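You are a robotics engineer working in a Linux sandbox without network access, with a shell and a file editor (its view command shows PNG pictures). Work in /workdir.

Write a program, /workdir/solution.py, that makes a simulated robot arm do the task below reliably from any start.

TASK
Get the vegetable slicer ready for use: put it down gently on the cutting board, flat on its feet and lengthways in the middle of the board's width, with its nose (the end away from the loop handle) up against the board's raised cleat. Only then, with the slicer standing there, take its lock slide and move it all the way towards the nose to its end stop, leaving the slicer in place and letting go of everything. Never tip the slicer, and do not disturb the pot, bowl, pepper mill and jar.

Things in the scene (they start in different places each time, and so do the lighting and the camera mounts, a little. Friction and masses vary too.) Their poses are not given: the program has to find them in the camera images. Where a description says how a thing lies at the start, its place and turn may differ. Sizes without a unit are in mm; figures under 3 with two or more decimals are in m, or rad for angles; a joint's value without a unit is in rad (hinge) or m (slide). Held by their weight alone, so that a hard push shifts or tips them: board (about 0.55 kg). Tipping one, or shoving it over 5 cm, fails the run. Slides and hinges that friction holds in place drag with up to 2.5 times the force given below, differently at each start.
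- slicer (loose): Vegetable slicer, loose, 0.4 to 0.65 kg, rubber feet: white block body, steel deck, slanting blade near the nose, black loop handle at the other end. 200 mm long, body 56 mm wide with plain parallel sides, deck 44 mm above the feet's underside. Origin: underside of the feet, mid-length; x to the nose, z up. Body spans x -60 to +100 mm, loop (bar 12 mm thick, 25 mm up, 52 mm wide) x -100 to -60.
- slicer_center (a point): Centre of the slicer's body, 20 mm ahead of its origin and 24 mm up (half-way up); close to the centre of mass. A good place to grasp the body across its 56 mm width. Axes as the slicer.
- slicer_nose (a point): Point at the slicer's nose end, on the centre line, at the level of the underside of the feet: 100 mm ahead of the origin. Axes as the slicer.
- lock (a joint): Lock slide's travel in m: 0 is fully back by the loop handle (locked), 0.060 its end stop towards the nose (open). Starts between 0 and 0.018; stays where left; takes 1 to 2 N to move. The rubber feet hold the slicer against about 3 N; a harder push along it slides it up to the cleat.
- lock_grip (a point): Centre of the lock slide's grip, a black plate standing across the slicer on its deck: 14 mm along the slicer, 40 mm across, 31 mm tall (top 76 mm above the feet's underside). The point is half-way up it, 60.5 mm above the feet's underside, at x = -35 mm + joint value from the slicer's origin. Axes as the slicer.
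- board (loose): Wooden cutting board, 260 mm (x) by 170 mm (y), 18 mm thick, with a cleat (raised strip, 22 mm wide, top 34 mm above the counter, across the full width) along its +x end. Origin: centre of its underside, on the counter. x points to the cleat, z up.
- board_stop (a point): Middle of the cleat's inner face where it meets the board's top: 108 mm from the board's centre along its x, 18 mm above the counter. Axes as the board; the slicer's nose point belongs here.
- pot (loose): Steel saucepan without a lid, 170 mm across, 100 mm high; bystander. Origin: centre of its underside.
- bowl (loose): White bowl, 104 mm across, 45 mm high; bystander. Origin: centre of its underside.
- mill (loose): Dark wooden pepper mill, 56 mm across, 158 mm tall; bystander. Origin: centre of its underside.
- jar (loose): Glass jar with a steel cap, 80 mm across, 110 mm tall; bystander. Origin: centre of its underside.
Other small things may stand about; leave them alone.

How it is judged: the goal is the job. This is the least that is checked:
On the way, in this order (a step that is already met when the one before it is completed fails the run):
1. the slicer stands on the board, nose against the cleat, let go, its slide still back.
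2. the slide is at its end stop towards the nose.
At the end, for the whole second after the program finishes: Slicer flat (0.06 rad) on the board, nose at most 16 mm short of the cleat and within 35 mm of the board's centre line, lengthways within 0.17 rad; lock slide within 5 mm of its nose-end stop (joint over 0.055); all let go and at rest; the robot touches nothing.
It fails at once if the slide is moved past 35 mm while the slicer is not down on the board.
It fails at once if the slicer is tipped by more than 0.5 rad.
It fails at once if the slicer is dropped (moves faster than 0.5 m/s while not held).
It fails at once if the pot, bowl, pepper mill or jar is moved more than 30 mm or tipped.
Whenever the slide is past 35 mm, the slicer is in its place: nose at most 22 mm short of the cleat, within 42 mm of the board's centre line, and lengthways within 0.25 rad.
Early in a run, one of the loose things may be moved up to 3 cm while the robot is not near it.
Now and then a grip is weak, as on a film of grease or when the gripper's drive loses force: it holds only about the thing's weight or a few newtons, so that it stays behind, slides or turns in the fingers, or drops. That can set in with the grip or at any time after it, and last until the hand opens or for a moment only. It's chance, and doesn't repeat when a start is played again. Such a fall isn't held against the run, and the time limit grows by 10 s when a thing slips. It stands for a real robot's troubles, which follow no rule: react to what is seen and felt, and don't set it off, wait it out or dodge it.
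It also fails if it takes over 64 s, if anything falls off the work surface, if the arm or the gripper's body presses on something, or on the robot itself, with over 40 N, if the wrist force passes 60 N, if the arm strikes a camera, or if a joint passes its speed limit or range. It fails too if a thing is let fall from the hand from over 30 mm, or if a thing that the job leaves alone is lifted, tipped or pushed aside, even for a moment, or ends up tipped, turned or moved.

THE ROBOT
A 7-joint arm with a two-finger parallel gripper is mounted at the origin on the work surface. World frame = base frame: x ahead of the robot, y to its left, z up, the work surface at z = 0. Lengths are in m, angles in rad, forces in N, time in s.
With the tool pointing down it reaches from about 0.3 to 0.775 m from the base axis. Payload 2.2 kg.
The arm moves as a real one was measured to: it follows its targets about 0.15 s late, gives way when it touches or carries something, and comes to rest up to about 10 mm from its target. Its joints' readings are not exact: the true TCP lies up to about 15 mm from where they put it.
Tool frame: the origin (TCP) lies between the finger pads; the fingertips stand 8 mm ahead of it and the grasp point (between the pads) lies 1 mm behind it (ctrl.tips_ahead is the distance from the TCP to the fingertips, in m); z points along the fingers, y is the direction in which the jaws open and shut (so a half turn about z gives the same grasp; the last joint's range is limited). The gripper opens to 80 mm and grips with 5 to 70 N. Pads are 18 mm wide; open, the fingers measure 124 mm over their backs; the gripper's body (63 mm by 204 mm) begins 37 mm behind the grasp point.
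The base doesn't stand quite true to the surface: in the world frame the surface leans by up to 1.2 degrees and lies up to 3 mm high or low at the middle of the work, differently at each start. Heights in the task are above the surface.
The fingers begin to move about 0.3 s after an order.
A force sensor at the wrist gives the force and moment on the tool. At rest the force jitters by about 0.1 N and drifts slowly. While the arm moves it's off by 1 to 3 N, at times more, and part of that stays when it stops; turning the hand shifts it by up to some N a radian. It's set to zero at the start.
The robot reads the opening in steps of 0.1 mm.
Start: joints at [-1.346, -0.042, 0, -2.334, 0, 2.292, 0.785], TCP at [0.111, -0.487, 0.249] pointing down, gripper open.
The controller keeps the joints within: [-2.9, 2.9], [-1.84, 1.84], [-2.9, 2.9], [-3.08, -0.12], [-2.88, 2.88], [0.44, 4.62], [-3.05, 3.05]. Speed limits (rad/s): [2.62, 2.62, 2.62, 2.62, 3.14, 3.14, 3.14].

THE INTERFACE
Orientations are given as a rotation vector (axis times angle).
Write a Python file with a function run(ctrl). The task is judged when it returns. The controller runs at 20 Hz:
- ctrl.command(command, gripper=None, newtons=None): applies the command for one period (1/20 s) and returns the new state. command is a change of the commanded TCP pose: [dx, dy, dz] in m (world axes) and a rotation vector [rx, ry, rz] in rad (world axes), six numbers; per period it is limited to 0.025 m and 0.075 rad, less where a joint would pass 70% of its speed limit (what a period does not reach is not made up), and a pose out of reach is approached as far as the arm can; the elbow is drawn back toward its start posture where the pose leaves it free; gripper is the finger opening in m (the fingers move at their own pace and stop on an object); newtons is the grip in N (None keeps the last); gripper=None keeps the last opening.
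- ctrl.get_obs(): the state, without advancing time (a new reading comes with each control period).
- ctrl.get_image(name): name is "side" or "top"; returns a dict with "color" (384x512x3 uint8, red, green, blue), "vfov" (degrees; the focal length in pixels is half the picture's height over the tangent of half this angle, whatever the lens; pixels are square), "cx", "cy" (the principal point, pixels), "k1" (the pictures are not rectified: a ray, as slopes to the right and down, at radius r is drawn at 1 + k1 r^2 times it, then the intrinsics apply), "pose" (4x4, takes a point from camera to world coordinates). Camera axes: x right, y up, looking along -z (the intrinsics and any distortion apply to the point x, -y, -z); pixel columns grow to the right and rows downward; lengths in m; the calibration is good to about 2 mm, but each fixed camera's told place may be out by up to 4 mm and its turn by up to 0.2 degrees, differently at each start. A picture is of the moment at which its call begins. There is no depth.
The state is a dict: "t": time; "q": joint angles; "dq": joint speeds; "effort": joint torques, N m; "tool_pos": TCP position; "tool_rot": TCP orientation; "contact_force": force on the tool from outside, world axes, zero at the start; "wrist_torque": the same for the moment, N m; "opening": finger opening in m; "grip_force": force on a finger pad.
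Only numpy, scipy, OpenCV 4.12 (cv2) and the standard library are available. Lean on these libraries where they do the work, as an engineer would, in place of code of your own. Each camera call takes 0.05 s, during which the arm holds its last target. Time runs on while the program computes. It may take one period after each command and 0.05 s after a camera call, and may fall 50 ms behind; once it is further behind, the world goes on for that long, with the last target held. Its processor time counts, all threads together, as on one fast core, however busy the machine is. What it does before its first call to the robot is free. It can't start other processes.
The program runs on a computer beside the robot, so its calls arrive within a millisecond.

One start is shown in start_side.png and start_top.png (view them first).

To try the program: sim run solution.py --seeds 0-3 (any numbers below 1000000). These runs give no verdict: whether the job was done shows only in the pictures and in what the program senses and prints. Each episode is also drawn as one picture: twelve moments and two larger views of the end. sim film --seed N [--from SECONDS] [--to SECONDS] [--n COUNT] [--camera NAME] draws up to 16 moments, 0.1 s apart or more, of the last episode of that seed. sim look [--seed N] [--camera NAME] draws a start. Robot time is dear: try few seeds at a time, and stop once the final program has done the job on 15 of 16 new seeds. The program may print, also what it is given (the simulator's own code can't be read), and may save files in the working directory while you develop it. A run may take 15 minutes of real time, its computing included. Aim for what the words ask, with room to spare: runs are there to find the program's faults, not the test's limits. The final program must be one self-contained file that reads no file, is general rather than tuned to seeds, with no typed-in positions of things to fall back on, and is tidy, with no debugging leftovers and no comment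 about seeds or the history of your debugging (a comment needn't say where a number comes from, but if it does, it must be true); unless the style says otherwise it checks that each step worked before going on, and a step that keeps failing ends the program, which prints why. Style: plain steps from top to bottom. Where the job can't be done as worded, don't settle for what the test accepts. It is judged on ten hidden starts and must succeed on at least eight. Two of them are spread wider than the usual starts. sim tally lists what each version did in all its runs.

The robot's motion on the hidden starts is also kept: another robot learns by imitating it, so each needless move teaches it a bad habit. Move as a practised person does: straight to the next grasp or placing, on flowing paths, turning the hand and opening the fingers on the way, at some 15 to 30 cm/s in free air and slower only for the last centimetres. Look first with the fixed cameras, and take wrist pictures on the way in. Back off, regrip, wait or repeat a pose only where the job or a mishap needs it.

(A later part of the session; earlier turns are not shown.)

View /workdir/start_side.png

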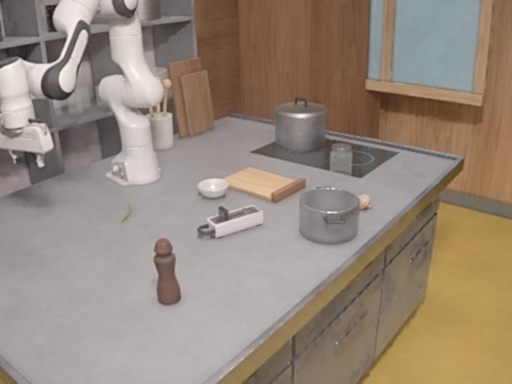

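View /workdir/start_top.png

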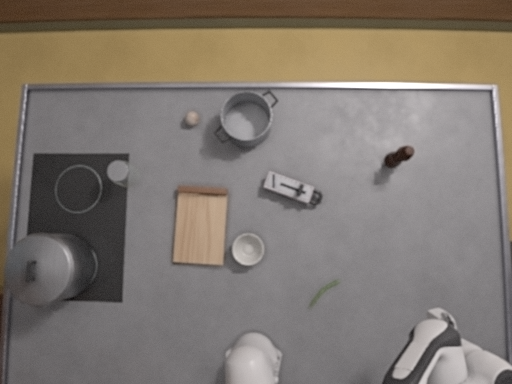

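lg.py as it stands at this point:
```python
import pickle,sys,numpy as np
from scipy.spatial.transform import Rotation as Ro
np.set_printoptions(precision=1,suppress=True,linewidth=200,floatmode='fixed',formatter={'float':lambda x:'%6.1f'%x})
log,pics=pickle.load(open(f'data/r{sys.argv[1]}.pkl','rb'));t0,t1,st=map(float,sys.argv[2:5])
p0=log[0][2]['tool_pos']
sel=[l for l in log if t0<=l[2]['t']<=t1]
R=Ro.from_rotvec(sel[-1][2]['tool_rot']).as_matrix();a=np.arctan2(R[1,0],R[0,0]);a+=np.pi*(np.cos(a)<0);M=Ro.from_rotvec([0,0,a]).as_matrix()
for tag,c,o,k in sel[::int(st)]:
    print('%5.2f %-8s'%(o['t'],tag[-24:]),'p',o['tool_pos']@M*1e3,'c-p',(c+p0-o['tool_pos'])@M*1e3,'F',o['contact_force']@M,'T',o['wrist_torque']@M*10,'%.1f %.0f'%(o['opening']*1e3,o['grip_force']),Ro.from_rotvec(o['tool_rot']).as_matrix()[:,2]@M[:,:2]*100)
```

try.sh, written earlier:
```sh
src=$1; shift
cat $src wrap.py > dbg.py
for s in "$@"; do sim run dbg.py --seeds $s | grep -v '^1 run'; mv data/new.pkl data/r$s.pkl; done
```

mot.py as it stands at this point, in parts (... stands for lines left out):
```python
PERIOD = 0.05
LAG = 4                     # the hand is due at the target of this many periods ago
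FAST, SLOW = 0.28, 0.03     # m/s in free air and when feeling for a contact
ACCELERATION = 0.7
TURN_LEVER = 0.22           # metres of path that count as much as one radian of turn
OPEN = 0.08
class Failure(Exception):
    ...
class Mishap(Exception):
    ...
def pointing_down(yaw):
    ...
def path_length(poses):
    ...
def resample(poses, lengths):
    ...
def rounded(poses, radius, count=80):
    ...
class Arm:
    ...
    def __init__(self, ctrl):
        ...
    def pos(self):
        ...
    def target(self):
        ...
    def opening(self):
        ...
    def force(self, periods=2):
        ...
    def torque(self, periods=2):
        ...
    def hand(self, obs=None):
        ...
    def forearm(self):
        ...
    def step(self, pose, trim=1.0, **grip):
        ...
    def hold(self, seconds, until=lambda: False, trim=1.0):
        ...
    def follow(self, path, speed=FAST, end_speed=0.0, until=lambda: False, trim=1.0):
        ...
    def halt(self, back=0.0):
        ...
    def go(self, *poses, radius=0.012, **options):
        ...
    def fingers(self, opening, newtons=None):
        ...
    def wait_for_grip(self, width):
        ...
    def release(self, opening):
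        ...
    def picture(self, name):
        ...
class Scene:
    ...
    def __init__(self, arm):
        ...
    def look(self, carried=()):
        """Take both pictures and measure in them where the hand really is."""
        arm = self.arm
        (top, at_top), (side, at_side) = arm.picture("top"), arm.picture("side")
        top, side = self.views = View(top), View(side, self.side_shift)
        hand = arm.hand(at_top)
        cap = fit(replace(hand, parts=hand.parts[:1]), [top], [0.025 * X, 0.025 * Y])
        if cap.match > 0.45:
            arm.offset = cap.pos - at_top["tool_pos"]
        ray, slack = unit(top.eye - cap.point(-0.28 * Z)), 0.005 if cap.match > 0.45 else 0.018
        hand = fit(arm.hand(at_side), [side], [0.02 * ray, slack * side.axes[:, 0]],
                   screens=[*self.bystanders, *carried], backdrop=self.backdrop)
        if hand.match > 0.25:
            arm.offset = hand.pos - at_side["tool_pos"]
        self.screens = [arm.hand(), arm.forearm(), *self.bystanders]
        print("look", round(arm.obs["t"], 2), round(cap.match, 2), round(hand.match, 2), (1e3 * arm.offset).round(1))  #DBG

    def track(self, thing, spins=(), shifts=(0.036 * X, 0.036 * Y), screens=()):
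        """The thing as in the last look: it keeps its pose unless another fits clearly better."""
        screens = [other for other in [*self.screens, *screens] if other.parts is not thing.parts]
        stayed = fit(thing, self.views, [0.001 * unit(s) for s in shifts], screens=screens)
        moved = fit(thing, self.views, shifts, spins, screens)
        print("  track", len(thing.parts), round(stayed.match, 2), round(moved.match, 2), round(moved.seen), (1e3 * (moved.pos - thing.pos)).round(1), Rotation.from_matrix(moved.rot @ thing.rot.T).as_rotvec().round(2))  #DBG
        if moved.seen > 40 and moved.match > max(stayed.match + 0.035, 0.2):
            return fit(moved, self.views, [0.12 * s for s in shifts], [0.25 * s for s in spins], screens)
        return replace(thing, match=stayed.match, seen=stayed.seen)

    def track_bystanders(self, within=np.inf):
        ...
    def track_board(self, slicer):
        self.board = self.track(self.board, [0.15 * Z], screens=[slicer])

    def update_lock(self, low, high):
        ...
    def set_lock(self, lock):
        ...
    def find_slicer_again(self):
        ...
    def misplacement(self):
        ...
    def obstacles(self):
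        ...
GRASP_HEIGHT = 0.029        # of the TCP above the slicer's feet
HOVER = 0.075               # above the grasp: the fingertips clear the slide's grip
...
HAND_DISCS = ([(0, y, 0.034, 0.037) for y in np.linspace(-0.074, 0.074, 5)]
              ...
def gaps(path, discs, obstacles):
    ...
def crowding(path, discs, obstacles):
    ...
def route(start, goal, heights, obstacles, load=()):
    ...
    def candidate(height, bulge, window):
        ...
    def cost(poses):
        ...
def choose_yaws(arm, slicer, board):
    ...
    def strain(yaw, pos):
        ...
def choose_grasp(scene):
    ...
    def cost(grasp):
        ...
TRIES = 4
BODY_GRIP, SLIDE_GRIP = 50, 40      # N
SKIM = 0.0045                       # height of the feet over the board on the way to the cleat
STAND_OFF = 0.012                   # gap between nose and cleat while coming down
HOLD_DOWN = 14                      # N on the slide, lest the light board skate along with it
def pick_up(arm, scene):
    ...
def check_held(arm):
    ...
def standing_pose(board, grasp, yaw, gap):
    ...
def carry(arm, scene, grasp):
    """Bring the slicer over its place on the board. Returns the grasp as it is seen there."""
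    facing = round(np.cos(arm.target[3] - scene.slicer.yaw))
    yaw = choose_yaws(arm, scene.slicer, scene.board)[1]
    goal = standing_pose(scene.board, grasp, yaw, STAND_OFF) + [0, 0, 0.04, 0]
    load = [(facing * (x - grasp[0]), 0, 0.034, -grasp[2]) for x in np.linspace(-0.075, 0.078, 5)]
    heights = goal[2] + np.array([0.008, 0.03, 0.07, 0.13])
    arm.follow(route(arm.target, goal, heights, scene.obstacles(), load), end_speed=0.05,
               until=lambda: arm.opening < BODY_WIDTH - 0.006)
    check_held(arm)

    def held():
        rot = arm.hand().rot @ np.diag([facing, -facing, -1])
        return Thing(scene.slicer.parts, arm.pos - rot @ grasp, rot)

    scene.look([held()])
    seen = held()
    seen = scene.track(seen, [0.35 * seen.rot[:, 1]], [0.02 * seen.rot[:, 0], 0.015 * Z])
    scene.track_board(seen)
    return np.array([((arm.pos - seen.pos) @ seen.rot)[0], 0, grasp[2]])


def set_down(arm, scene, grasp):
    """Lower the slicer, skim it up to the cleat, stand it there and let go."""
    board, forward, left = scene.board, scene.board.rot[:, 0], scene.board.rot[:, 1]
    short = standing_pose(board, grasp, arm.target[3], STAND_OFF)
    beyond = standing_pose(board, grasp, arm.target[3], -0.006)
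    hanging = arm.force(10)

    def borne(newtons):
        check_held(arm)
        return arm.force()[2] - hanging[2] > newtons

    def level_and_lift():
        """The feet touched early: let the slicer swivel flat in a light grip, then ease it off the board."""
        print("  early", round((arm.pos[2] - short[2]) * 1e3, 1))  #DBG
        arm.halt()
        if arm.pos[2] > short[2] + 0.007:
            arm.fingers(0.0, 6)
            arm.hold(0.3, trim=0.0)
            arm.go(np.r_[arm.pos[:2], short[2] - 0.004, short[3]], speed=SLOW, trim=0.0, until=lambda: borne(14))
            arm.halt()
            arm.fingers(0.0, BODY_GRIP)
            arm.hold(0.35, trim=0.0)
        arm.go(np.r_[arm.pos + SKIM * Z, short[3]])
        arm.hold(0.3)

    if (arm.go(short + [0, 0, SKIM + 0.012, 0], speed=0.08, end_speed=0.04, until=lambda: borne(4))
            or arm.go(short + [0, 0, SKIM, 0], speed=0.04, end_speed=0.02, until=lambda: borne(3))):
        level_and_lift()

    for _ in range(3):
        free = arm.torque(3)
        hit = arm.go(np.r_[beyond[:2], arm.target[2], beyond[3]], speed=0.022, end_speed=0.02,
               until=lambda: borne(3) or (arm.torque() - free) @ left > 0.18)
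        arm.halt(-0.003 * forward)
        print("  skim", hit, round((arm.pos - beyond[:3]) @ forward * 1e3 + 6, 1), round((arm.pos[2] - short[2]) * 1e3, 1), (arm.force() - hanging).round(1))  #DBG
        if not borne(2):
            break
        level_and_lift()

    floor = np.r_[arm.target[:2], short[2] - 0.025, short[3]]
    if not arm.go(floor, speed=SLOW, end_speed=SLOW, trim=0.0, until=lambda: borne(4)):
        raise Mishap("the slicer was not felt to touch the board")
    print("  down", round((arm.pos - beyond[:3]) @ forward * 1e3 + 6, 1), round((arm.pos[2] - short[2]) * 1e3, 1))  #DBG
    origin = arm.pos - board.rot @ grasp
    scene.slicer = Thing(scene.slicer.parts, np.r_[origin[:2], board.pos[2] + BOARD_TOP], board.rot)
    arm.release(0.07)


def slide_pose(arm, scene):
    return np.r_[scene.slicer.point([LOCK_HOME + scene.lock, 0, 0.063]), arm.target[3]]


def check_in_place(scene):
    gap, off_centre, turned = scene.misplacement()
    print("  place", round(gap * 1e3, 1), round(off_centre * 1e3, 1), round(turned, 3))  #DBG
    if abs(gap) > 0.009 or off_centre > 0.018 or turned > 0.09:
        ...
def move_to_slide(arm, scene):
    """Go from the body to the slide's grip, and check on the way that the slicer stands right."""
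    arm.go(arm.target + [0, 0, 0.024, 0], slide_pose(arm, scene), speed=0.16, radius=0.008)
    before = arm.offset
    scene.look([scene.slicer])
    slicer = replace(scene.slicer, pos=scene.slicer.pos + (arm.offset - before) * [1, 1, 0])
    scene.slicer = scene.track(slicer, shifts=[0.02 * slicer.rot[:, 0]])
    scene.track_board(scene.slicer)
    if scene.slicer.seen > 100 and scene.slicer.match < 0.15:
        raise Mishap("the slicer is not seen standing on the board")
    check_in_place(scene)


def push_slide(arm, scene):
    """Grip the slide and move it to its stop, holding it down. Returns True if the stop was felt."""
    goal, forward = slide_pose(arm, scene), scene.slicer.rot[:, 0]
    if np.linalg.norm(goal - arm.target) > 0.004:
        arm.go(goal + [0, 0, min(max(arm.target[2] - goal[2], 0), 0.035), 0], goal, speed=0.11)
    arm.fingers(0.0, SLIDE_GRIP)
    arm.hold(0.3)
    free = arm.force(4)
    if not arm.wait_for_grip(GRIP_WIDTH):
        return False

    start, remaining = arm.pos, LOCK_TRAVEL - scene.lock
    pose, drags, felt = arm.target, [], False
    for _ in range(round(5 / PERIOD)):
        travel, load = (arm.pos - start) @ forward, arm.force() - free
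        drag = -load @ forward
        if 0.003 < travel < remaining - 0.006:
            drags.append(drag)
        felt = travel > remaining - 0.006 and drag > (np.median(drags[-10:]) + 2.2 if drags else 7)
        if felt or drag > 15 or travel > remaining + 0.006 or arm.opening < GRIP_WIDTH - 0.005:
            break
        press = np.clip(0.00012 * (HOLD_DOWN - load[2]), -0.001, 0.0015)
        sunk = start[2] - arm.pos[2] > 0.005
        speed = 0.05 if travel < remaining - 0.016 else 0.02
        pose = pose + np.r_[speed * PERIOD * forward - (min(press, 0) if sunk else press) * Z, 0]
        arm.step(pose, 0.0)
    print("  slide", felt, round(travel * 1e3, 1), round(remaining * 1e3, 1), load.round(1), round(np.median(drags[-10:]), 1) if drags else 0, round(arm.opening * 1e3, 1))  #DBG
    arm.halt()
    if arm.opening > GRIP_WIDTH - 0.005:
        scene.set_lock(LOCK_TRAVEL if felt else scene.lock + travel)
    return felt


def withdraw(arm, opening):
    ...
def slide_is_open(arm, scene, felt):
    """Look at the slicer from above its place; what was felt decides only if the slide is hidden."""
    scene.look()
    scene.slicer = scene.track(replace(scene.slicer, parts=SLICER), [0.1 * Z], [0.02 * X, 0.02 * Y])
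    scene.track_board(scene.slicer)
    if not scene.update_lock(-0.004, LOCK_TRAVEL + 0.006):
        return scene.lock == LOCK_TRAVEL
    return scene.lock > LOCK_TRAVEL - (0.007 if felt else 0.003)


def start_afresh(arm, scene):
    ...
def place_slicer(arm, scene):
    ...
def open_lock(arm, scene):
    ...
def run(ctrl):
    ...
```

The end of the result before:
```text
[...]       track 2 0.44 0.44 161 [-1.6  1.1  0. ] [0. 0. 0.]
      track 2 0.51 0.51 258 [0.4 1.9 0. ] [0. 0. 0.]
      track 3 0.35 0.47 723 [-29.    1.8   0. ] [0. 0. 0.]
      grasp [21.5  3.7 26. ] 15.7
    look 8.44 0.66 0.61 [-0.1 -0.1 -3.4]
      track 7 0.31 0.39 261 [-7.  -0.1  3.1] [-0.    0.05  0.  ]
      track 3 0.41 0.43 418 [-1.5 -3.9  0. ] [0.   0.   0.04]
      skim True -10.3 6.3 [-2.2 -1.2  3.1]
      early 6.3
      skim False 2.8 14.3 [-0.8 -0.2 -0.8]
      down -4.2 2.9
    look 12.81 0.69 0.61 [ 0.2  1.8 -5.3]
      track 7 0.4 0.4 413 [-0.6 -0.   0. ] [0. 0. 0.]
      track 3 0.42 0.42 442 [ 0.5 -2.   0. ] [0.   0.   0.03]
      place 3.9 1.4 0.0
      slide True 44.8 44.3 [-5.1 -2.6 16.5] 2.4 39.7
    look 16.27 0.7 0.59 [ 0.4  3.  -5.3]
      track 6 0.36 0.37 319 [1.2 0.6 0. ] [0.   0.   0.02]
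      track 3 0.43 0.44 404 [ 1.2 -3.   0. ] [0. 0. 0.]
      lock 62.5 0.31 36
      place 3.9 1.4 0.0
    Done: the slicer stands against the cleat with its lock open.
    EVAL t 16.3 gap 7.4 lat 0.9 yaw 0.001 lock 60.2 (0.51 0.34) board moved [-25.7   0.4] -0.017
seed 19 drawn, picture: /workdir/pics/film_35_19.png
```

```bash
cd /workdir; cat > ident.py <<'E'
import pickle,numpy as np
from scipy.spatial.transform import Rotation as Ro
from scipy.optimize import least_squares
np.set_printoptions(precision=3,suppress=True,linewidth=200)
DH=[(0,.333,0),(0,0,-1),(0,.316,1),(.0825,0,1),(-.0825,.384,-1),(0,0,1),(.088,0,1)]
def fk(q):
    T=np.eye(4);ax=[]
    for (a,d,al),t in zip(DH,q):
        al*=np.pi/2;c,s,ca,sa=np.cos(t),np.sin(t),np.cos(al),np.sin(al)
        T=T@np.array([[c,-s,0,a],[s*ca,c*ca,-sa,-sa*d],[s*sa,c*sa,ca,ca*d],[0,0,0,1]]);ax.append((T[:3,2],T[:3,3]))
    p=T[:3,3]+.2104*T[:3,2];R=T[:3,:3]@Ro.from_rotvec([0,0,-np.pi/4]).as_matrix()
    return p,R,np.array([np.r_[np.cross(z,p-o),z] for z,o in ax]).T
q0=np.array([-1.346,-.042,0,-2.334,0,2.292,.785])
def ik(q,p,R):
    for _ in range(4):
        P,r,J=fk(q);Ji=np.linalg.pinv(J);q=q+Ji@np.r_[p-P,Ro.from_matrix(R@r.T).as_rotvec()]
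    return q
if __name__=='__main__':
  for s in (3,8,4):
    log,_=pickle.load(open(f'data/h{s}.pkl','rb'))
    Q=np.array([o['q'] for _,_,o in log]);dQ=np.array([o['dq'] for _,_,o in log])
    print(fk(Q[50])[0]-log[50][2]['tool_pos'],Q[70])
    C=np.array([ik(o['q'],p,Ro.from_euler('xz',[np.pi,a]).as_matrix()) for p,a,o in log])
    n=100
    for j in range(7):
        m=abs(dQ[:n,j])>.02
        if m.sum()<8: continue
        A=np.c_[dQ[:n,j],np.sign(dQ[:n,j]),np.gradient(dQ[:n,j],.05)][m];e=(C-Q)[:n,j][m];x=np.linalg.lstsq(A,e,rcond=None)[0]
        print(s,j,'tau,dead,acc',x,'res',(A@x-e).std().round(4))
E
python3 ident.py; python3 lg.py 19 8.3 12.2 1 | cut -c1-5,20-200
```

```text
[0.    0.    0.001] [-0.718 -0.102  0.307 -2.422  0.057  2.314  1.478]
3 0 tau,dead,acc [ 0.12  -0.005  0.027] res 0.0052
3 1 tau,dead,acc [0.111 0.026 0.016] res 0.0031
3 2 tau,dead,acc [ 0.206 -0.007 -0.017] res 0.0063
3 3 tau,dead,acc [0.249 0.006 0.01 ] res 0.0107
3 4 tau,dead,acc [ 0.274  0.015 -0.003] res 0.0021
3 5 tau,dead,acc [0.164 0.026 0.014] res 0.0032
3 6 tau,dead,acc [ 0.058  0.032 -0.004] res 0.0056
[-0.     0.     0.001] [-0.245 -0.032  0.511 -2.346  0.036  2.317  1.542]
8 0 tau,dead,acc [ 0.143 -0.016  0.031] res 0.0125
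8 1 tau,dead,acc [0.183 0.02  0.018] res 0.008
8 2 tau,dead,acc [ 0.186 -0.007 -0.03 ] res 0.0104
8 3 tau,dead,acc [0.217 0.004 0.015] res 0.0095
8 4 tau,dead,acc [0.156 0.026 0.004] res 0.0067
8 5 tau,dead,acc [0.185 0.015 0.014] res 0.0066
8 6 tau,dead,acc [ 0.076  0.028 -0.015] res 0.0145
[-0.     0.     0.001] [-0.019  0.309  0.566 -1.961 -0.196  2.23   1.947]
4 0 tau,dead,acc [ 0.147 -0.019  0.018] res 0.0218
4 1 tau,dead,acc [0.216 0.013 0.017] res 0.011
4 2 tau,dead,acc [ 0.204 -0.015 -0.024] res 0.0137
4 3 tau,dead,acc [0.209 0.008 0.01 ] res 0.011
4 4 tau,dead,acc [0.196 0.018 0.001] res 0.0073
4 5 tau,dead,acc [0.179 0.017 0.013] res 0.0134
4 6 tau,dead,acc [ 0.157  0.008 -0.018] res 0.0111
 8.34arry/follow p [ 508.3  288.9   90.5] c-p [   7.9    5.1    0.5] F [  -1.4   -0.2   -5.0] T [  -0.8   -1.0   -0.1] 55.7 50 [  -1.0    4.3]
 8.56n/go/follow p [ 509.7  294.9   86.4] c-p [   7.6    0.8    1.2] F [   0.1    0.2   -5.6] T [  -0.5   -1.3   -0.2] 55.7 50 [  -0.9    3.0]
 8.61n/go/follow p [ 510.3  294.6   86.4] c-p [   8.0    2.4   -1.9] F [  -0.2   -0.1   -5.3] T [  -0.7   -1.2    0.1] 55.7 50 [  -0.8    2.9]
 8.66n/go/follow p [ 511.0  294.2   86.1] c-p [   8.2    4.3   -4.8] F [   0.2   -0.5   -4.3] T [  -1.1   -1.3    0.0] 55.7 50 [  -0.7    2.6]
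 8.71n/go/follow p [ 511.7  294.0   85.1] c-p [   8.3    6.1   -6.8] F [  -0.3   -0.8   -4.9] T [  -1.4   -1.6    0.1] 55.7 50 [  -0.6    2.3]
 8.76n/go/follow p [ 512.2  294.3   83.0] c-p [   8.7    7.5   -8.4] F [   0.3   -1.6   -4.4] T [  -1.5   -1.5    0.0] 55.7 50 [  -0.6    2.0]
 8.81n/go/follow p [ 512.5  295.2   80.1] c-p [   9.3    8.4   -9.0] F [   0.2   -1.3   -4.6] T [  -1.2   -1.6    0.1] 55.7 50 [  -0.7    1.6]
 8.86n/go/follow p [ 512.6  296.6   76.7] c-p [   9.9    8.5   -8.3] F [  -0.2   -0.9   -4.8] T [  -0.8   -1.4   -0.2] 55.7 50 [  -0.8    1.1]
 8.91n/go/follow p [ 512.8  298.4   72.8] c-p [   9.8    7.4   -4.4] F [   0.2    0.0   -5.9] T [  -0.5   -1.2   -0.0] 55.7 50 [  -0.9    0.7]
 8.96n/go/follow p [ 513.1  300.3   69.0] c-p [   9.6    6.1   -2.4] F [  -1.2   -0.1   -6.8] T [  -0.1   -1.3   -0.0] 55.7 50 [  -1.1    0.3]
 9.01n/go/follow p [ 513.7  301.9   65.6] c-p [   9.3    4.9   -0.9] F [  -0.5   -0.8   -6.2] T [   0.3   -1.3   -0.0] 55.7 50 [  -1.1   -0.1]
 9.06n/go/follow p [ 514.5  303.2   63.0] c-p [   8.9    4.0   -0.2] F [  -0.8   -0.0   -6.0] T [   0.6   -1.4    0.0] 55.7 50 [  -1.0   -0.5]
 9.11n/go/follow p [ 515.3  303.8   61.1] c-p [   8.4    3.5    0.0] F [  -1.1   -0.2   -6.0] T [   0.5   -1.3   -0.1] 55.7 50 [  -0.9   -0.9]
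 9.16n/go/follow p [ 516.1  304.0   59.5] c-p [   7.7    3.5   -0.2] F [   0.0    0.3   -5.7] T [   0.6   -1.5   -0.2] 55.7 50 [  -0.7   -1.3]
 9.21n/go/follow p [ 516.8  303.7   58.2] c-p [   7.1    3.9   -0.7] F [  -0.0    0.1   -5.1] T [   0.6   -1.6   -0.1] 55.7 50 [  -0.6   -1.8]
 9.26n/go/follow p [ 517.3  303.2   57.0] c-p [   6.6    4.5    0.6] F [  -0.6   -0.1   -5.6] T [   0.5   -1.7   -0.0] 55.7 50 [  -0.5   -2.2]
 9.31n/go/follow p [ 517.5  302.5   55.7] c-p [   7.3    5.4    1.8] F [  -0.2    0.2   -6.3] T [   0.4   -1.5    0.0] 55.7 50 [  -0.4   -2.6]
 9.36n/go/follow p [ 517.7  302.1   54.7] c-p [   8.1    6.2    2.7] F [  -1.7   -0.0   -3.8] T [   1.4    0.7    0.8] 55.7 50 [  -0.4   -2.8]
 9.41n/go/follow p [ 517.7  302.3   54.3] c-p [   9.0    6.3    2.7] F [  -2.8   -1.5   -1.5] T [  -1.9    3.0   -0.4] 55.7 50 [  -0.4   -2.8]
 9.46t_down/halt p [ 518.2  302.8   54.5] c-p [   3.5    3.6    4.2] F [  -2.0   -0.8   -2.5] T [  -0.7    2.4   -0.1] 55.7 50 [  -0.4   -2.7]
 9.51d_lift/halt p [ 518.8  303.2   54.7] c-p [   6.3    3.6    4.2] F [   0.1    0.5   -3.9] T [   0.8   -0.9   -0.0] 55.7 50 [  -0.3   -2.5]
 9.56t/go/follow p [ 519.2  303.3   54.6] c-p [   6.1    3.8    5.7] F [  -0.9    0.2   -4.6] T [   1.7    0.2    0.5] 55.7 50 [  -0.2   -2.3]
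 9.61t/go/follow p [ 519.5  303.4   54.5] c-p [   6.2    4.1    7.8] F [  -1.0    0.4   -3.9] T [   1.3    0.1    0.4] 55.7 50 [  -0.2   -2.1]
 9.66t/go/follow p [ 519.9  303.6   54.5] c-p [   5.2    3.8    8.4] F [  -0.7    0.2   -4.6] T [   0.7    0.0    0.2] 55.7 50 [  -0.1   -1.9]
 9.71d_lift/hold p [ 520.4  303.8   54.7] c-p [   4.4    3.5    8.3] F [  -0.1    0.2   -5.2] T [   0.5   -1.0    0.0] 55.7 50 [  -0.1   -1.7]
 9.76d_lift/hold p [ 521.0  304.0   54.9] c-p [   3.5    3.2    8.3] F [   0.1   -0.2   -5.1] T [   0.3   -1.3   -0.1] 55.7 50 [  -0.1   -1.4]
 9.81d_lift/hold p [ 521.4  304.1   54.9] c-p [   2.7    3.0    8.8] F [  -0.3   -0.3   -5.2] T [   0.2   -1.4   -0.0] 55.7 50 [  -0.0   -1.1]
 9.86d_lift/hold p [ 521.7  304.1   54.9] c-p [   2.0    2.8    9.5] F [  -0.1   -0.1   -4.9] T [  -0.1   -1.3   -0.1] 55.7 50 [  -0.1   -0.9]
 9.91d_lift/hold p [ 522.0  304.2   54.9] c-p [   1.3    2.6   10.1] F [   0.3   -0.5   -5.5] T [  -0.2   -1.3   -0.0] 55.7 50 [  -0.1   -0.6]
 9.96d_lift/hold p [ 522.1  304.4   54.9] c-p [   0.7    2.3   10.8] F [   0.2   -0.3   -5.7] T [  -0.1   -1.3   -0.0] 55.7 50 [  -0.1   -0.4]
10.01n/go/follow p [ 522.2  304.6   54.9] c-p [   1.2    1.9   11.5] F [   0.1   -0.1   -5.9] T [  -0.2   -1.3   -0.1] 55.7 50 [  -0.2   -0.2]
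10.06n/go/follow p [ 522.3  304.9   54.9] c-p [   1.7    1.6   12.1] F [   0.0   -0.2   -6.0] T [  -0.2   -1.1   -0.1] 55.7 50 [  -0.2   -0.0]
10.11n/go/follow p [ 522.3  305.0   55.1] c-p [   2.2    1.2   12.6] F [  -0.2   -0.1   -5.2] T [  -0.1   -1.0   -0.0] 55.7 50 [  -0.2    0.1]
10.16n/go/follow p [ 522.6  305.1   55.5] c-p [   2.5    1.0   12.8] F [  -0.5   -0.3   -5.6] T [  -0.1   -1.1   -0.0] 55.7 50 [  -0.2    0.2]
10.21n/go/follow p [ 522.9  304.9   56.1] c-p [   2.9    1.0   12.7] F [  -0.5   -0.2   -5.5] T [  -0.2   -1.1   -0.0] 55.7 50 [  -0.2    0.3]
10.26n/go/follow p [ 523.5  304.7   56.8] c-p [   3.1    1.1   12.5] F [  -0.9   -0.5   -5.8] T [  -0.3   -1.2   -0.1] 55.7 50 [  -0.1    0.3]
10.31n/go/follow p [ 524.1  304.3   57.6] c-p [   3.4    1.3   12.0] F [  -0.5   -0.7   -5.7] T [  -0.3   -1.1   -0.1] 55.7 50 [  -0.0    0.4]
10.36n/go/follow p [ 524.7  304.0   58.4] c-p [   3.8    1.7   11.4] F [  -0.2   -0.4   -5.4] T [  -0.3   -1.2   -0.0] 55.7 50 [   0.1    0.4]
10.41n/go/follow p [ 525.2  303.6   59.1] c-p [   4.3    2.1   10.9] F [   0.3   -0.6   -5.8] T [  -0.3   -1.1   -0.0] 55.7 50 [   0.2    0.4]
10.46n/go/follow p [ 525.8  303.3   59.6] c-p [   4.8    2.5   10.4] F [   0.1   -0.5   -4.9] T [  -0.4   -0.9    0.1] 55.7 50 [   0.3    0.4]
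10.51n/go/follow p [ 526.4  303.1   60.0] c-p [   5.3    2.9    9.9] F [  -0.3   -0.1   -5.7] T [  -0.5   -0.9    0.1] 55.7 50 [   0.4    0.4]
10.56n/go/follow p [ 527.2  303.0   60.4] c-p [   5.8    3.2    9.4] F [  -0.1    0.2   -5.4] T [  -0.5   -0.8   -0.0] 55.7 50 [   0.5    0.4]
10.61n/go/follow p [ 528.1  303.0   60.8] c-p [   6.2    3.5    8.9] F [  -0.5   -0.1   -5.9] T [  -0.4   -0.9    0.0] 55.7 50 [   0.6    0.4]
10.66n/go/follow p [ 529.1  303.0   61.3] c-p [   6.5    3.7    8.1] F [  -0.5   -0.2   -5.3] T [  -0.4   -0.9    0.1] 55.7 50 [   0.8    0.5]
10.71n/go/follow p [ 530.2  303.1   61.8] c-p [   6.1    3.9    7.2] F [  -0.4   -0.0   -5.8] T [  -0.4   -0.8   -0.0] 55.7 50 [   0.9    0.5]
10.76t_down/halt p [ 531.3  303.2   62.4] c-p [  -2.2    2.3    9.3] F [  -1.4   -0.4   -5.8] T [  -2.2    3.8    0.2] 55.7 50 [   1.1    0.5]
10.81n/go/follow p [ 531.6  303.4   62.6] c-p [  -2.6    2.2    7.7] F [  -0.5   -0.4   -5.1] T [  -1.1    0.2    0.0] 55.7 50 [   1.1    0.6]
10.86n/go/follow p [ 531.2  303.7   62.4] c-p [  -2.2    1.8    6.4] F [   0.1   -0.3   -6.0] T [  -0.6   -1.2   -0.1] 55.7 50 [   1.0    0.6]
10.91n/go/follow p [ 530.6  304.2   62.1] c-p [  -1.5    1.3    5.2] F [  -0.2    0.1   -5.4] T [  -0.1   -1.1   -0.1] 55.7 50 [   1.0    0.5]
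10.96n/go/follow p [ 529.8  304.6   61.6] c-p [  -0.7    0.9    4.1] F [  -0.1   -0.4   -5.5] T [  -0.1   -0.8   -0.1] 55.7 50 [   0.9    0.5]
11.01n/go/follow p [ 529.0  304.8   61.0] c-p [   0.1    0.8    3.2] F [  -0.5   -0.2   -5.3] T [   0.1   -0.9   -0.1] 55.7 50 [   0.7    0.3]
11.06n/go/follow p [ 528.2  304.5   60.3] c-p [   0.8    1.0    2.4] F [  -0.3    0.2   -5.3] T [  -0.0   -0.7    0.0] 55.7 50 [   0.6    0.2]
11.11n/go/follow p [ 527.6  304.0   59.6] c-p [   1.5    1.5    1.7] F [  -0.1   -0.1   -5.0] T [  -0.1   -1.0   -0.1] 55.7 50 [   0.5    0.0]
11.16n/go/follow p [ 527.0  303.4   58.9] c-p [   2.0    2.1    0.9] F [   0.0   -0.7   -5.1] T [  -0.1   -0.9    0.0] 55.7 50 [   0.4   -0.1]
11.21n/go/follow p [ 526.5  302.7   58.2] c-p [   2.5    2.8    0.1] F [   0.1    0.1   -4.9] T [  -0.3   -1.0   -0.1] 55.7 50 [   0.3   -0.3]
11.26n/go/follow p [ 526.1  302.1   57.4] c-p [   2.9    3.4   -0.6] F [   0.1   -0.0   -4.6] T [  -0.3   -1.0   -0.0] 55.7 50 [   0.1   -0.4]
11.31n/go/follow p [ 525.8  301.7   56.4] c-p [   3.3    3.8   -1.2] F [   0.5    0.4   -5.2] T [  -0.2   -1.2   -0.0] 55.7 50 [  -0.0   -0.6]
11.36n/go/follow p [ 525.3  301.4   55.2] c-p [   3.7    4.1   -1.5] F [   0.3    0.5   -5.2] T [  -0.2   -1.1   -0.0] 55.7 50 [  -0.2   -0.7]
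11.41n/go/follow p [ 525.0  301.3   53.9] c-p [   4.1    4.3   -1.7] F [  -0.1   -0.4   -4.0] T [  -0.3   -0.1    0.2] 55.7 50 [  -0.3   -0.7]
11.46n/go/follow p [ 524.6  301.2   52.7] c-p [   4.5    4.3   -2.0] F [  -0.7   -0.7   -4.1] T [  -0.1    0.1    0.2] 55.7 50 [  -0.4   -0.8]
11.51n/go/follow p [ 524.2  301.3   51.4] c-p [   4.8    4.2   -2.2] F [  -1.4   -0.1   -4.3] T [  -0.1    0.4    0.1] 55.7 50 [  -0.4   -0.8]
11.56n/go/follow p [ 524.2  301.3   51.1] c-p [   4.8    4.3   -3.4] F [  -2.0   -2.2    3.1] T [  -3.1    4.2    0.2] 55.7 50 [  -0.4   -0.8]
11.61ase/fingers p [ 524.2  301.2   51.0] c-p [   4.8    4.3   -3.3] F [  -4.0   -2.7    6.1] T [  -3.6    8.0    0.3] 55.7 50 [  -0.4   -0.8]
11.66elease/hold p [ 524.2  301.2   51.0] c-p [   4.9    4.3   -3.2] F [  -4.6   -3.0    8.5] T [  -4.3    9.5    0.3] 55.7 50 [  -0.5   -0.8]
11.71elease/hold p [ 524.2  301.2   51.0] c-p [   4.9    4.3   -3.2] F [  -4.6   -3.0    8.0] T [  -4.2    9.3    0.3] 55.7 50 [  -0.5   -0.7]
11.76elease/hold p [ 524.2  301.2   51.0] c-p [   4.9    4.3   -3.2] F [  -4.5   -3.1    8.0] T [  -4.2    9.2    0.4] 55.7 50 [  -0.5   -0.7]
11.81elease/hold p [ 524.2  301.2   51.0] c-p [   4.8    4.3   -3.3] F [  -4.7   -3.1    7.9] T [  -4.2    9.3    0.2] 55.7 50 [  -0.5   -0.7]
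11.86elease/hold p [ 524.2  301.2   51.0] c-p [   4.9    4.3   -3.2] F [  -4.5   -3.1    7.9] T [  -4.3    9.2    0.3] 55.7 50 [  -0.5   -0.7]
11.91elease/hold p [ 524.4  301.1   50.8] c-p [   4.6    4.4   -3.0] F [   0.2   -0.1   -0.6] T [  -0.3   -0.6    0.1] 57.9 0 [  -0.4   -0.7]
11.96elease/hold p [ 524.9  301.2   50.4] c-p [   4.2    4.3   -2.7] F [  -0.2   -0.6   -0.0] T [  -0.2   -0.5   -0.0] 61.9 0 [  -0.2   -0.6]
12.01elease/hold p [ 525.1  301.3   50.2] c-p [   3.9    4.2   -2.5] F [  -0.2   -0.4   -0.3] T [  -0.2   -0.5   -0.1] 66.4 0 [  -0.1   -0.6]
12.06e/go/follow p [ 525.2  301.5   50.1] c-p [   4.1    4.3   -1.6] F [  -0.2   -0.2   -0.3] T [  -0.1   -0.4    0.0] 68.8 0 [  -0.0   -0.5]
12.11e/go/follow p [ 525.2  301.6   50.1] c-p [   4.4    4.4    1.1] F [  -0.0    0.1    0.1] T [  -0.3   -0.3   -0.1] 69.5 0 [   0.0   -0.5]
12.16e/go/follow p [ 525.3  301.8   50.1] c-p [   4.5    4.4    5.4] F [  -0.0   -0.1    0.0] T [  -0.4   -0.3   -0.1] 69.8 0 [   0.1   -0.5]
```

```bash
cd /workdir; python3 - <<'E'
m=open('mot.py').read()
m=m.replace("        self.screens = [arm.hand(), arm.forearm(), *self.bystanders]\n","        self.hand = arm.hand(at_side)\n        self.screens = [self.hand, arm.forearm(), *self.bystanders]\n")
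m=m.replace("0.036 * Y), screens=()):","0.036 * Y), screens=(), margin=0.035):").replace("stayed.match + 0.035","stayed.match + margin")
m=m.replace("[0.15 * Z], screens=[slicer])\n",'''[0.15 * Z], screens=[slicer], margin=0.06)

    def track_placed(self):
        """Slicer and board once they are together, when a push can shift them only lengthways."""
        shifts = [0.02 * self.board.rot[:, 0], 0.003 * Z]
        self.slicer = self.track(self.slicer, shifts=shifts)
        self.board = self.track(self.board, shifts=shifts, screens=[self.slicer])
''')
m=m.replace('''    def held():
        rot = arm.hand().rot @ np.diag([facing, -facing, -1])
        return Thing(scene.slicer.parts, arm.pos - rot @ grasp, rot)

    scene.look([held()])
    seen = held()
''','''    def held(hand):
        rot = hand.rot @ np.diag([facing, -facing, -1])
        return Thing(scene.slicer.parts, hand.pos - rot @ grasp, rot)

    scene.look([held(arm.hand())])
    seen = held(scene.hand)
''').replace("((arm.pos - seen.pos) @ seen.rot)[0]","((scene.hand.pos - seen.pos) @ seen.rot)[0]")
a=m.index("def set_down");b=m.index("def slide_pose")
m=m[:a]+'''def set_down(arm, scene, grasp):
    """Lower the slicer, skim it up to the cleat, stand it there and let go."""
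    board, forward, left = scene.board, scene.board.rot[:, 0], scene.board.rot[:, 1]
    short = standing_pose(board, grasp, arm.target[3], STAND_OFF)
    hanging = arm.force(10)

    def borne(newtons):
        check_held(arm)
        return arm.force()[2] - hanging[2] > newtons

    # Down to just above the board. A slicer that has turned or slid in the fingers touches
    # early: a light grip then lets it swivel flat as the hand goes on down.
    if (arm.go(short + [0, 0, SKIM + 0.012, 0], speed=0.08, end_speed=0.04, until=lambda: borne(4))
            or arm.go(short + [0, 0, SKIM, 0], speed=0.04, end_speed=0.02, until=lambda: borne(3))):
        arm.halt()
        print("  early", round((arm.pos[2] - short[2]) * 1e3, 1))  #DBG
        if arm.pos[2] > short[2] + 0.008:
            arm.fingers(0.0, 6)
            arm.hold(0.3, trim=0.0)
            arm.go(np.r_[arm.pos[:2], short[2] - 0.012, short[3]], speed=SLOW, trim=0.0,
                   until=lambda: borne(14) or arm.pos[2] < short[2])
            arm.halt()
            arm.fingers(0.0, BODY_GRIP)
            arm.hold(0.35, trim=0.0)

    # Forward to the cleat, with the weight kept off the feet, which would drag the board along.
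    # The nose's light touch shows best in the wrist's torque.
    pose, free, grazed = arm.target, arm.torque(3), False
    for _ in range(round(3 / PERIOD)):
        gap, grazing = STAND_OFF - (arm.pos - short[:3]) @ forward, borne(2)
        grazed |= grazing
        bumped = (arm.torque() - free) @ left > (0.18 if gap < 0.006 else 0.35)
        if gap < -0.002 if grazed else (bumped or gap < -0.007):
            break
        pose = pose + np.r_[0.022 * PERIOD * forward + 0.001 * grazing * Z, 0]
        arm.step(pose, X + Y + (not grazed) * Z)
    print("  skim", bumped, grazed, round(gap * 1e3, 1), round((arm.pos[2] - short[2]) * 1e3, 1), (arm.force() - hanging).round(1))  #DBG
    arm.halt(-0.002 * forward)

    floor = np.r_[arm.target[:2], short[2] - 0.025, short[3]]
    landed = arm.go(floor, speed=SLOW, end_speed=SLOW, trim=X + Y, until=lambda: borne(3.5))
    print("  down", round((STAND_OFF - (arm.pos - short[:3]) @ forward) * 1e3, 1), round((arm.pos[2] - short[2]) * 1e3, 1))  #DBG
    if not landed or arm.pos[2] > short[2] + 0.011:
        raise Mishap("the slicer did not come down flat on the board")
    origin = arm.pos - board.rot @ grasp
    scene.slicer = Thing(scene.slicer.parts, np.r_[origin[:2], board.pos[2] + BOARD_TOP], board.rot)
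    scene.board = replace(board, pos=board.pos - np.clip(scene.misplacement()[0], -0.008, 0.003) * forward)
    arm.release(0.07)


'''+m[b:]
m=m.replace('''    slicer = replace(scene.slicer, pos=scene.slicer.pos + (arm.offset - before) * [1, 1, 0])
    scene.slicer = scene.track(slicer, shifts=[0.02 * slicer.rot[:, 0]])
    scene.track_board(scene.slicer)
''','''    scene.slicer.pos = scene.slicer.pos + (arm.offset - before) * [1, 1, 0]
    scene.track_placed()
''')
m=m.replace('''    scene.slicer = scene.track(replace(scene.slicer, parts=SLICER), [0.1 * Z], [0.02 * X, 0.02 * Y])
    scene.track_board(scene.slicer)
''','''    scene.track_placed()
''')
m=m.replace("np.median(drags[-10:])","np.median(drags)").replace("travel > remaining + 0.006 or","travel > remaining + 0.009 or")
open('mot.py','w').write(m)
E
cat vis.py mot.py > v2.py; bash try.sh v2.py 19 1 2 5 6 | grep -v 'track 2'
```

```text
seed 19: ran (18.6 s, 0.8 s of it while the program computed)
  peaks (forces smoothed over 0.04 s; joint_speed as a share of its limit): {'wrist_N': 16.02, 'joint_speed': 0.24}
  printed:
    look 3.06 0.66 0.41 [ 2.2  6.9 -2.9]
      track 7 0.47 0.47 363 [ 0.  -1.8  0. ] [0. 0. 0.]
    look 4.16 0.62 0.35 [ 1.2  6.4 -5.4]
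      track 3 0.35 0.47 723 [-29.    1.8   0. ] [0. 0. 0.]
      grasp [22.2  4.2 25.8] 15.7
    look 8.41 0.66 0.61 [-0.9 -0.  -3.6]
      track 7 0.37 0.41 262 [-3.5 -0.   2.7] [-0.    0.06  0.  ]
      track 3 0.42 0.44 412 [-1.  -2.8  0. ] [0.   0.   0.04]
      skim False True -2.2 7.2 [ 0.4 -0.1 -0.4]
      down -2.8 5.3
    look 11.51 0.62 0.61 [ 0.4  1.5 -4.7]
      track 7 0.29 0.4 389 [-5.  -0.2  1.5] [0. 0. 0.]
      track 3 0.41 0.43 432 [-4.5 -0.2 -3. ] [0. 0. 0.]
      place 3.4 3.7 0.0
      slide True 45.4 44.3 [-4.8 -1.  15.6] 1.6 39.7
    look 15.18 0.7 0.6 [ 0.1  2.4 -4.7]
      track 7 0.39 0.39 352 [ 2.   0.1 -0.4] [0. 0. 0.]
      track 3 0.42 0.45 406 [-1.  -0.  -2.6] [0. 0. 0.]
      lock 62.5 0.28 36
      place 3.4 3.7 0.0
    Done: the slicer stands against the cleat with its lock open.
    EVAL t 15.2 gap 4.4 lat 4.7 yaw -0.015 lock 63.4 (0.52 0.35) board moved [-24.7  -0.8] -0.005
seed 19 drawn, picture: /workdir/pics/film_36_19.png
seed 1: ran (19.13 s, 0.73 s of it while the program computed)
  peaks (forces smoothed over 0.04 s; joint_speed as a share of its limit): {'wrist_N': 15.32, 'joint_speed': 0.34}
  printed:
    look 3.67 0.73 0.37 [ 0.2  7.8 -5.3]
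      track 7 0.36 0.36 402 [0.  1.7 0. ] [ 0.    0.   -0.02]
    look 4.72 0.76 0.34 [-0.6  8.8 -3.7]
      track 3 0.49 0.49 741 [1.  0.9 0. ] [0. 0. 0.]
      grasp [18.4 -3.3 30.6] 2.5
    look 8.18 0.74 0.52 [-1.2  3.9 -3.4]
      track 7 0.22 0.37 276 [-6.   0.2  5.1] [ 0.    0.05 -0.  ]
      track 3 0.38 0.39 439 [1.  1.7 0. ] [ 0.    0.   -0.03]
      skim True False -3.7 4.0 [ 0.4 -1.  -0.2]
      down -2.6 -2.5
    look 11.62 0.74 0.52 [-1.1  3.4 -3. ]
      track 7 0.41 0.41 441 [-1.2  0.1 -0.4] [0. 0. 0.]
      track 3 0.42 0.42 442 [-2.   0.1 -1.1] [0. 0. 0.]
      place -0.1 0.6 0.0
      slide False 66.8 57.5 [-5.  -1.6 15.2] 2.8 39.8
    look 15.82 0.75 0.49 [ 0.1  4.2 -4.5]
      track 7 0.2 0.32 320 [ 8.1 -0.6 -0.4] [0. 0. 0.]
      track 3 0.38 0.48 356 [ 8.  -0.5 -1.5] [0. 0. 0.]
      lock 64.6 0.27 39
      place 2.1 0.6 0.0
    Done: the slicer stands against the cleat with its lock open.
    EVAL t 15.9 gap 2.8 lat -0.2 yaw -0.013 lock 63.8 (0.50 0.27) board moved [11.4 -2.7] -0.016
seed 1 drawn, picture: /workdir/pics/film_37_1.png
seed 2: ran (18.69 s, 0.89 s of it while the program computed)
  peaks (forces smoothed over 0.04 s; joint_speed as a share of its limit): {'wrist_N': 17.12, 'joint_speed': 0.25}
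  printed:
    look 4.6 0.68 0.46 [-3.1 -1.8 -4. ]
      track 7 0.37 0.37 442 [0.6 0.  0. ] [ 0.    0.   -0.01]
    look 5.65 0.68 0.46 [-4.3 -1.8 -6.1]
      track 3 0.23 0.53 824 [ 9.  26.6  0. ] [0. 0. 0.]
      grasp [23.4 -2.2 26.1] 9.0
    look 8.72 0.77 0.44 [-0.7  0.6 -5.5]
      track 7 0.45 0.46 184 [ 1.2 -0.4  0.7] [-0.01 -0.01  0.  ]
      track 3 0.48 0.49 404 [-1.5 -2.3  0. ] [0. 0. 0.]
      skim True False -4.2 4.0 [-0.7  1.4  0.4]
      down -6.1 3.6
    look 11.88 0.77 0.46 [-0.6  0.4 -4.9]
      track 7 0.33 0.42 301 [-0.6  0.2  2.6] [0. 0. 0.]
      track 3 0.47 0.51 479 [-5.1  1.9  0.4] [0. 0. 0.]
      place -3.8 0.9 0.0
      slide True 47.8 51.0 [-5.9  1.5 15.9] 3.1 39.8
    look 15.35 0.77 0.49 [ 0.4 -0.  -5.4]
      track 7 0.46 0.47 341 [ 1.1 -0.4  0.9] [0. 0. 0.]
      track 3 0.53 0.53 350 [-2.9  1.  -2.4] [0. 0. 0.]
      lock 62.1 0.53 52
      place -3.8 0.9 0.0
    Done: the slicer stands against the cleat with its lock open.
    EVAL t 15.4 gap 0.8 lat 5.7 yaw -0.002 lock 66.7 (0.58 0.46) board moved [ 0.8 27.9] -0.004
seed 2 drawn, picture: /workdir/pics/film_38_2.png
seed 5: ran (17.22 s, 0.82 s of it while the program computed)
  peaks (forces smoothed over 0.04 s; joint_speed as a share of its limit): {'wrist_N': 15.95, 'joint_speed': 0.25}
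  printed:
    look 2.67 0.76 0.44 [ 0.8  4.2 -4.1]
      track 7 0.37 0.37 348 [-0.4  0.6  0. ] [0.   0.   0.01]
    look 3.77 0.76 0.43 [-0.4  5.3 -3.6]
      track 3 0.51 0.51 681 [1.5 0.4 0. ] [0. 0. 0.]
      grasp [26.4  2.4 28.7] 16.9
    look 6.93 0.74 0.51 [-1.1 -0.5 -1.9]
      track 7 0.37 0.38 236 [-3.3  1.3  3.8] [0.02 0.05 0.  ]
      track 3 0.4 0.41 368 [-1.7  1.7  0. ] [0.   0.   0.02]
      skim True False -5.7 3.8 [-0.9 -0.1  0.6]
      down -5.2 1.1
    look 10.08 0.75 0.52 [ 0.8  0.3 -2.2]
      track 7 0.3 0.38 379 [-4.7  1.8  1.5] [0. 0. 0.]
      track 3 0.46 0.47 377 [-3.3  1.2 -1.5] [0. 0. 0.]
      place 4.5 3.4 0.0
      slide True 46.2 43.1 [-5.7 -1.2 14.6] 2.2 39.6
    look 13.91 0.74 0.42 [ 0.8  0.7 -2.9]
      track 7 0.29 0.34 328 [ 4.2 -1.6 -2.3] [0. 0. 0.]
      track 3 0.51 0.51 318 [ 1.9 -0.7 -2.3] [0. 0. 0.]
      lock 59.7 0.4 44
      place 1.2 3.4 0.0
    Done: the slicer stands against the cleat with its lock open.
    EVAL t 14.0 gap 3.3 lat 1.1 yaw -0.005 lock 63.4 (0.54 0.38) board moved [ 8.8 -3.5] -0.014
seed 5 drawn, picture: /workdir/pics/film_39_5.png
seed 6: ran (19.92 s, 0.78 s of it while the program computed)
  peaks (forces smoothed over 0.04 s; joint_speed as a share of its limit): {'wrist_N': 16.21, 'joint_speed': 0.28}
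  printed:
    look 4.82 0.76 0.52 [-2.3 -0.5 -3.1]
      track 7 0.19 0.4 436 [-18.  -9.   0.] [0. 0. 0.]
    look 6.0 0.76 0.57 [-3.9 -1.8 -2.1]
      track 3 0.51 0.51 808 [0.4 0.  0. ] [0. 0. 0.]
      grasp [18.8 -0.4 29.5] 1.5
    look 9.47 0.74 0.35 [-1.1  2.4 -3.9]
      track 7 0.14 0.38 227 [-1.9  0.2  5.4] [ 0.    0.01 -0.  ]
      track 3 0.48 0.47 426 [0. 0. 0.] [ 0.    0.   -0.02]
      skim True False -5.6 4.4 [-2.1  0.8  0.1]
      down -5.5 -1.3
    look 12.75 0.72 0.41 [-0.9  2.3 -4. ]
      track 7 0.33 0.41 398 [-2.5  0.3  3. ] [0. 0. 0.]
      track 3 0.45 0.47 450 [-6.2  0.8 -1.1] [0. 0. 0.]
      place 1.0 1.4 0.0
      slide True 57.5 58.5 [-5.8  0.2 15.9] 3.1 39.8
    look 16.46 0.73 0.41 [ 0.   2.4 -4. ]
      track 7 0.43 0.44 372 [ 1.  -0.1  1.7] [0. 0. 0.]
      track 3 0.47 0.49 393 [-5.4  0.7 -0.6] [0. 0. 0.]
      lock 62.9 0.37 52
      place 1.0 1.4 0.0
    Done: the slicer stands against the cleat with its lock open.
    EVAL t 16.5 gap 0.7 lat 1.5 yaw -0.005 lock 59.5 (0.47 0.31) board moved [ 1.6 -1.2] -0.002
seed 6 drawn, picture: /workdir/pics/film_40_6.png
```

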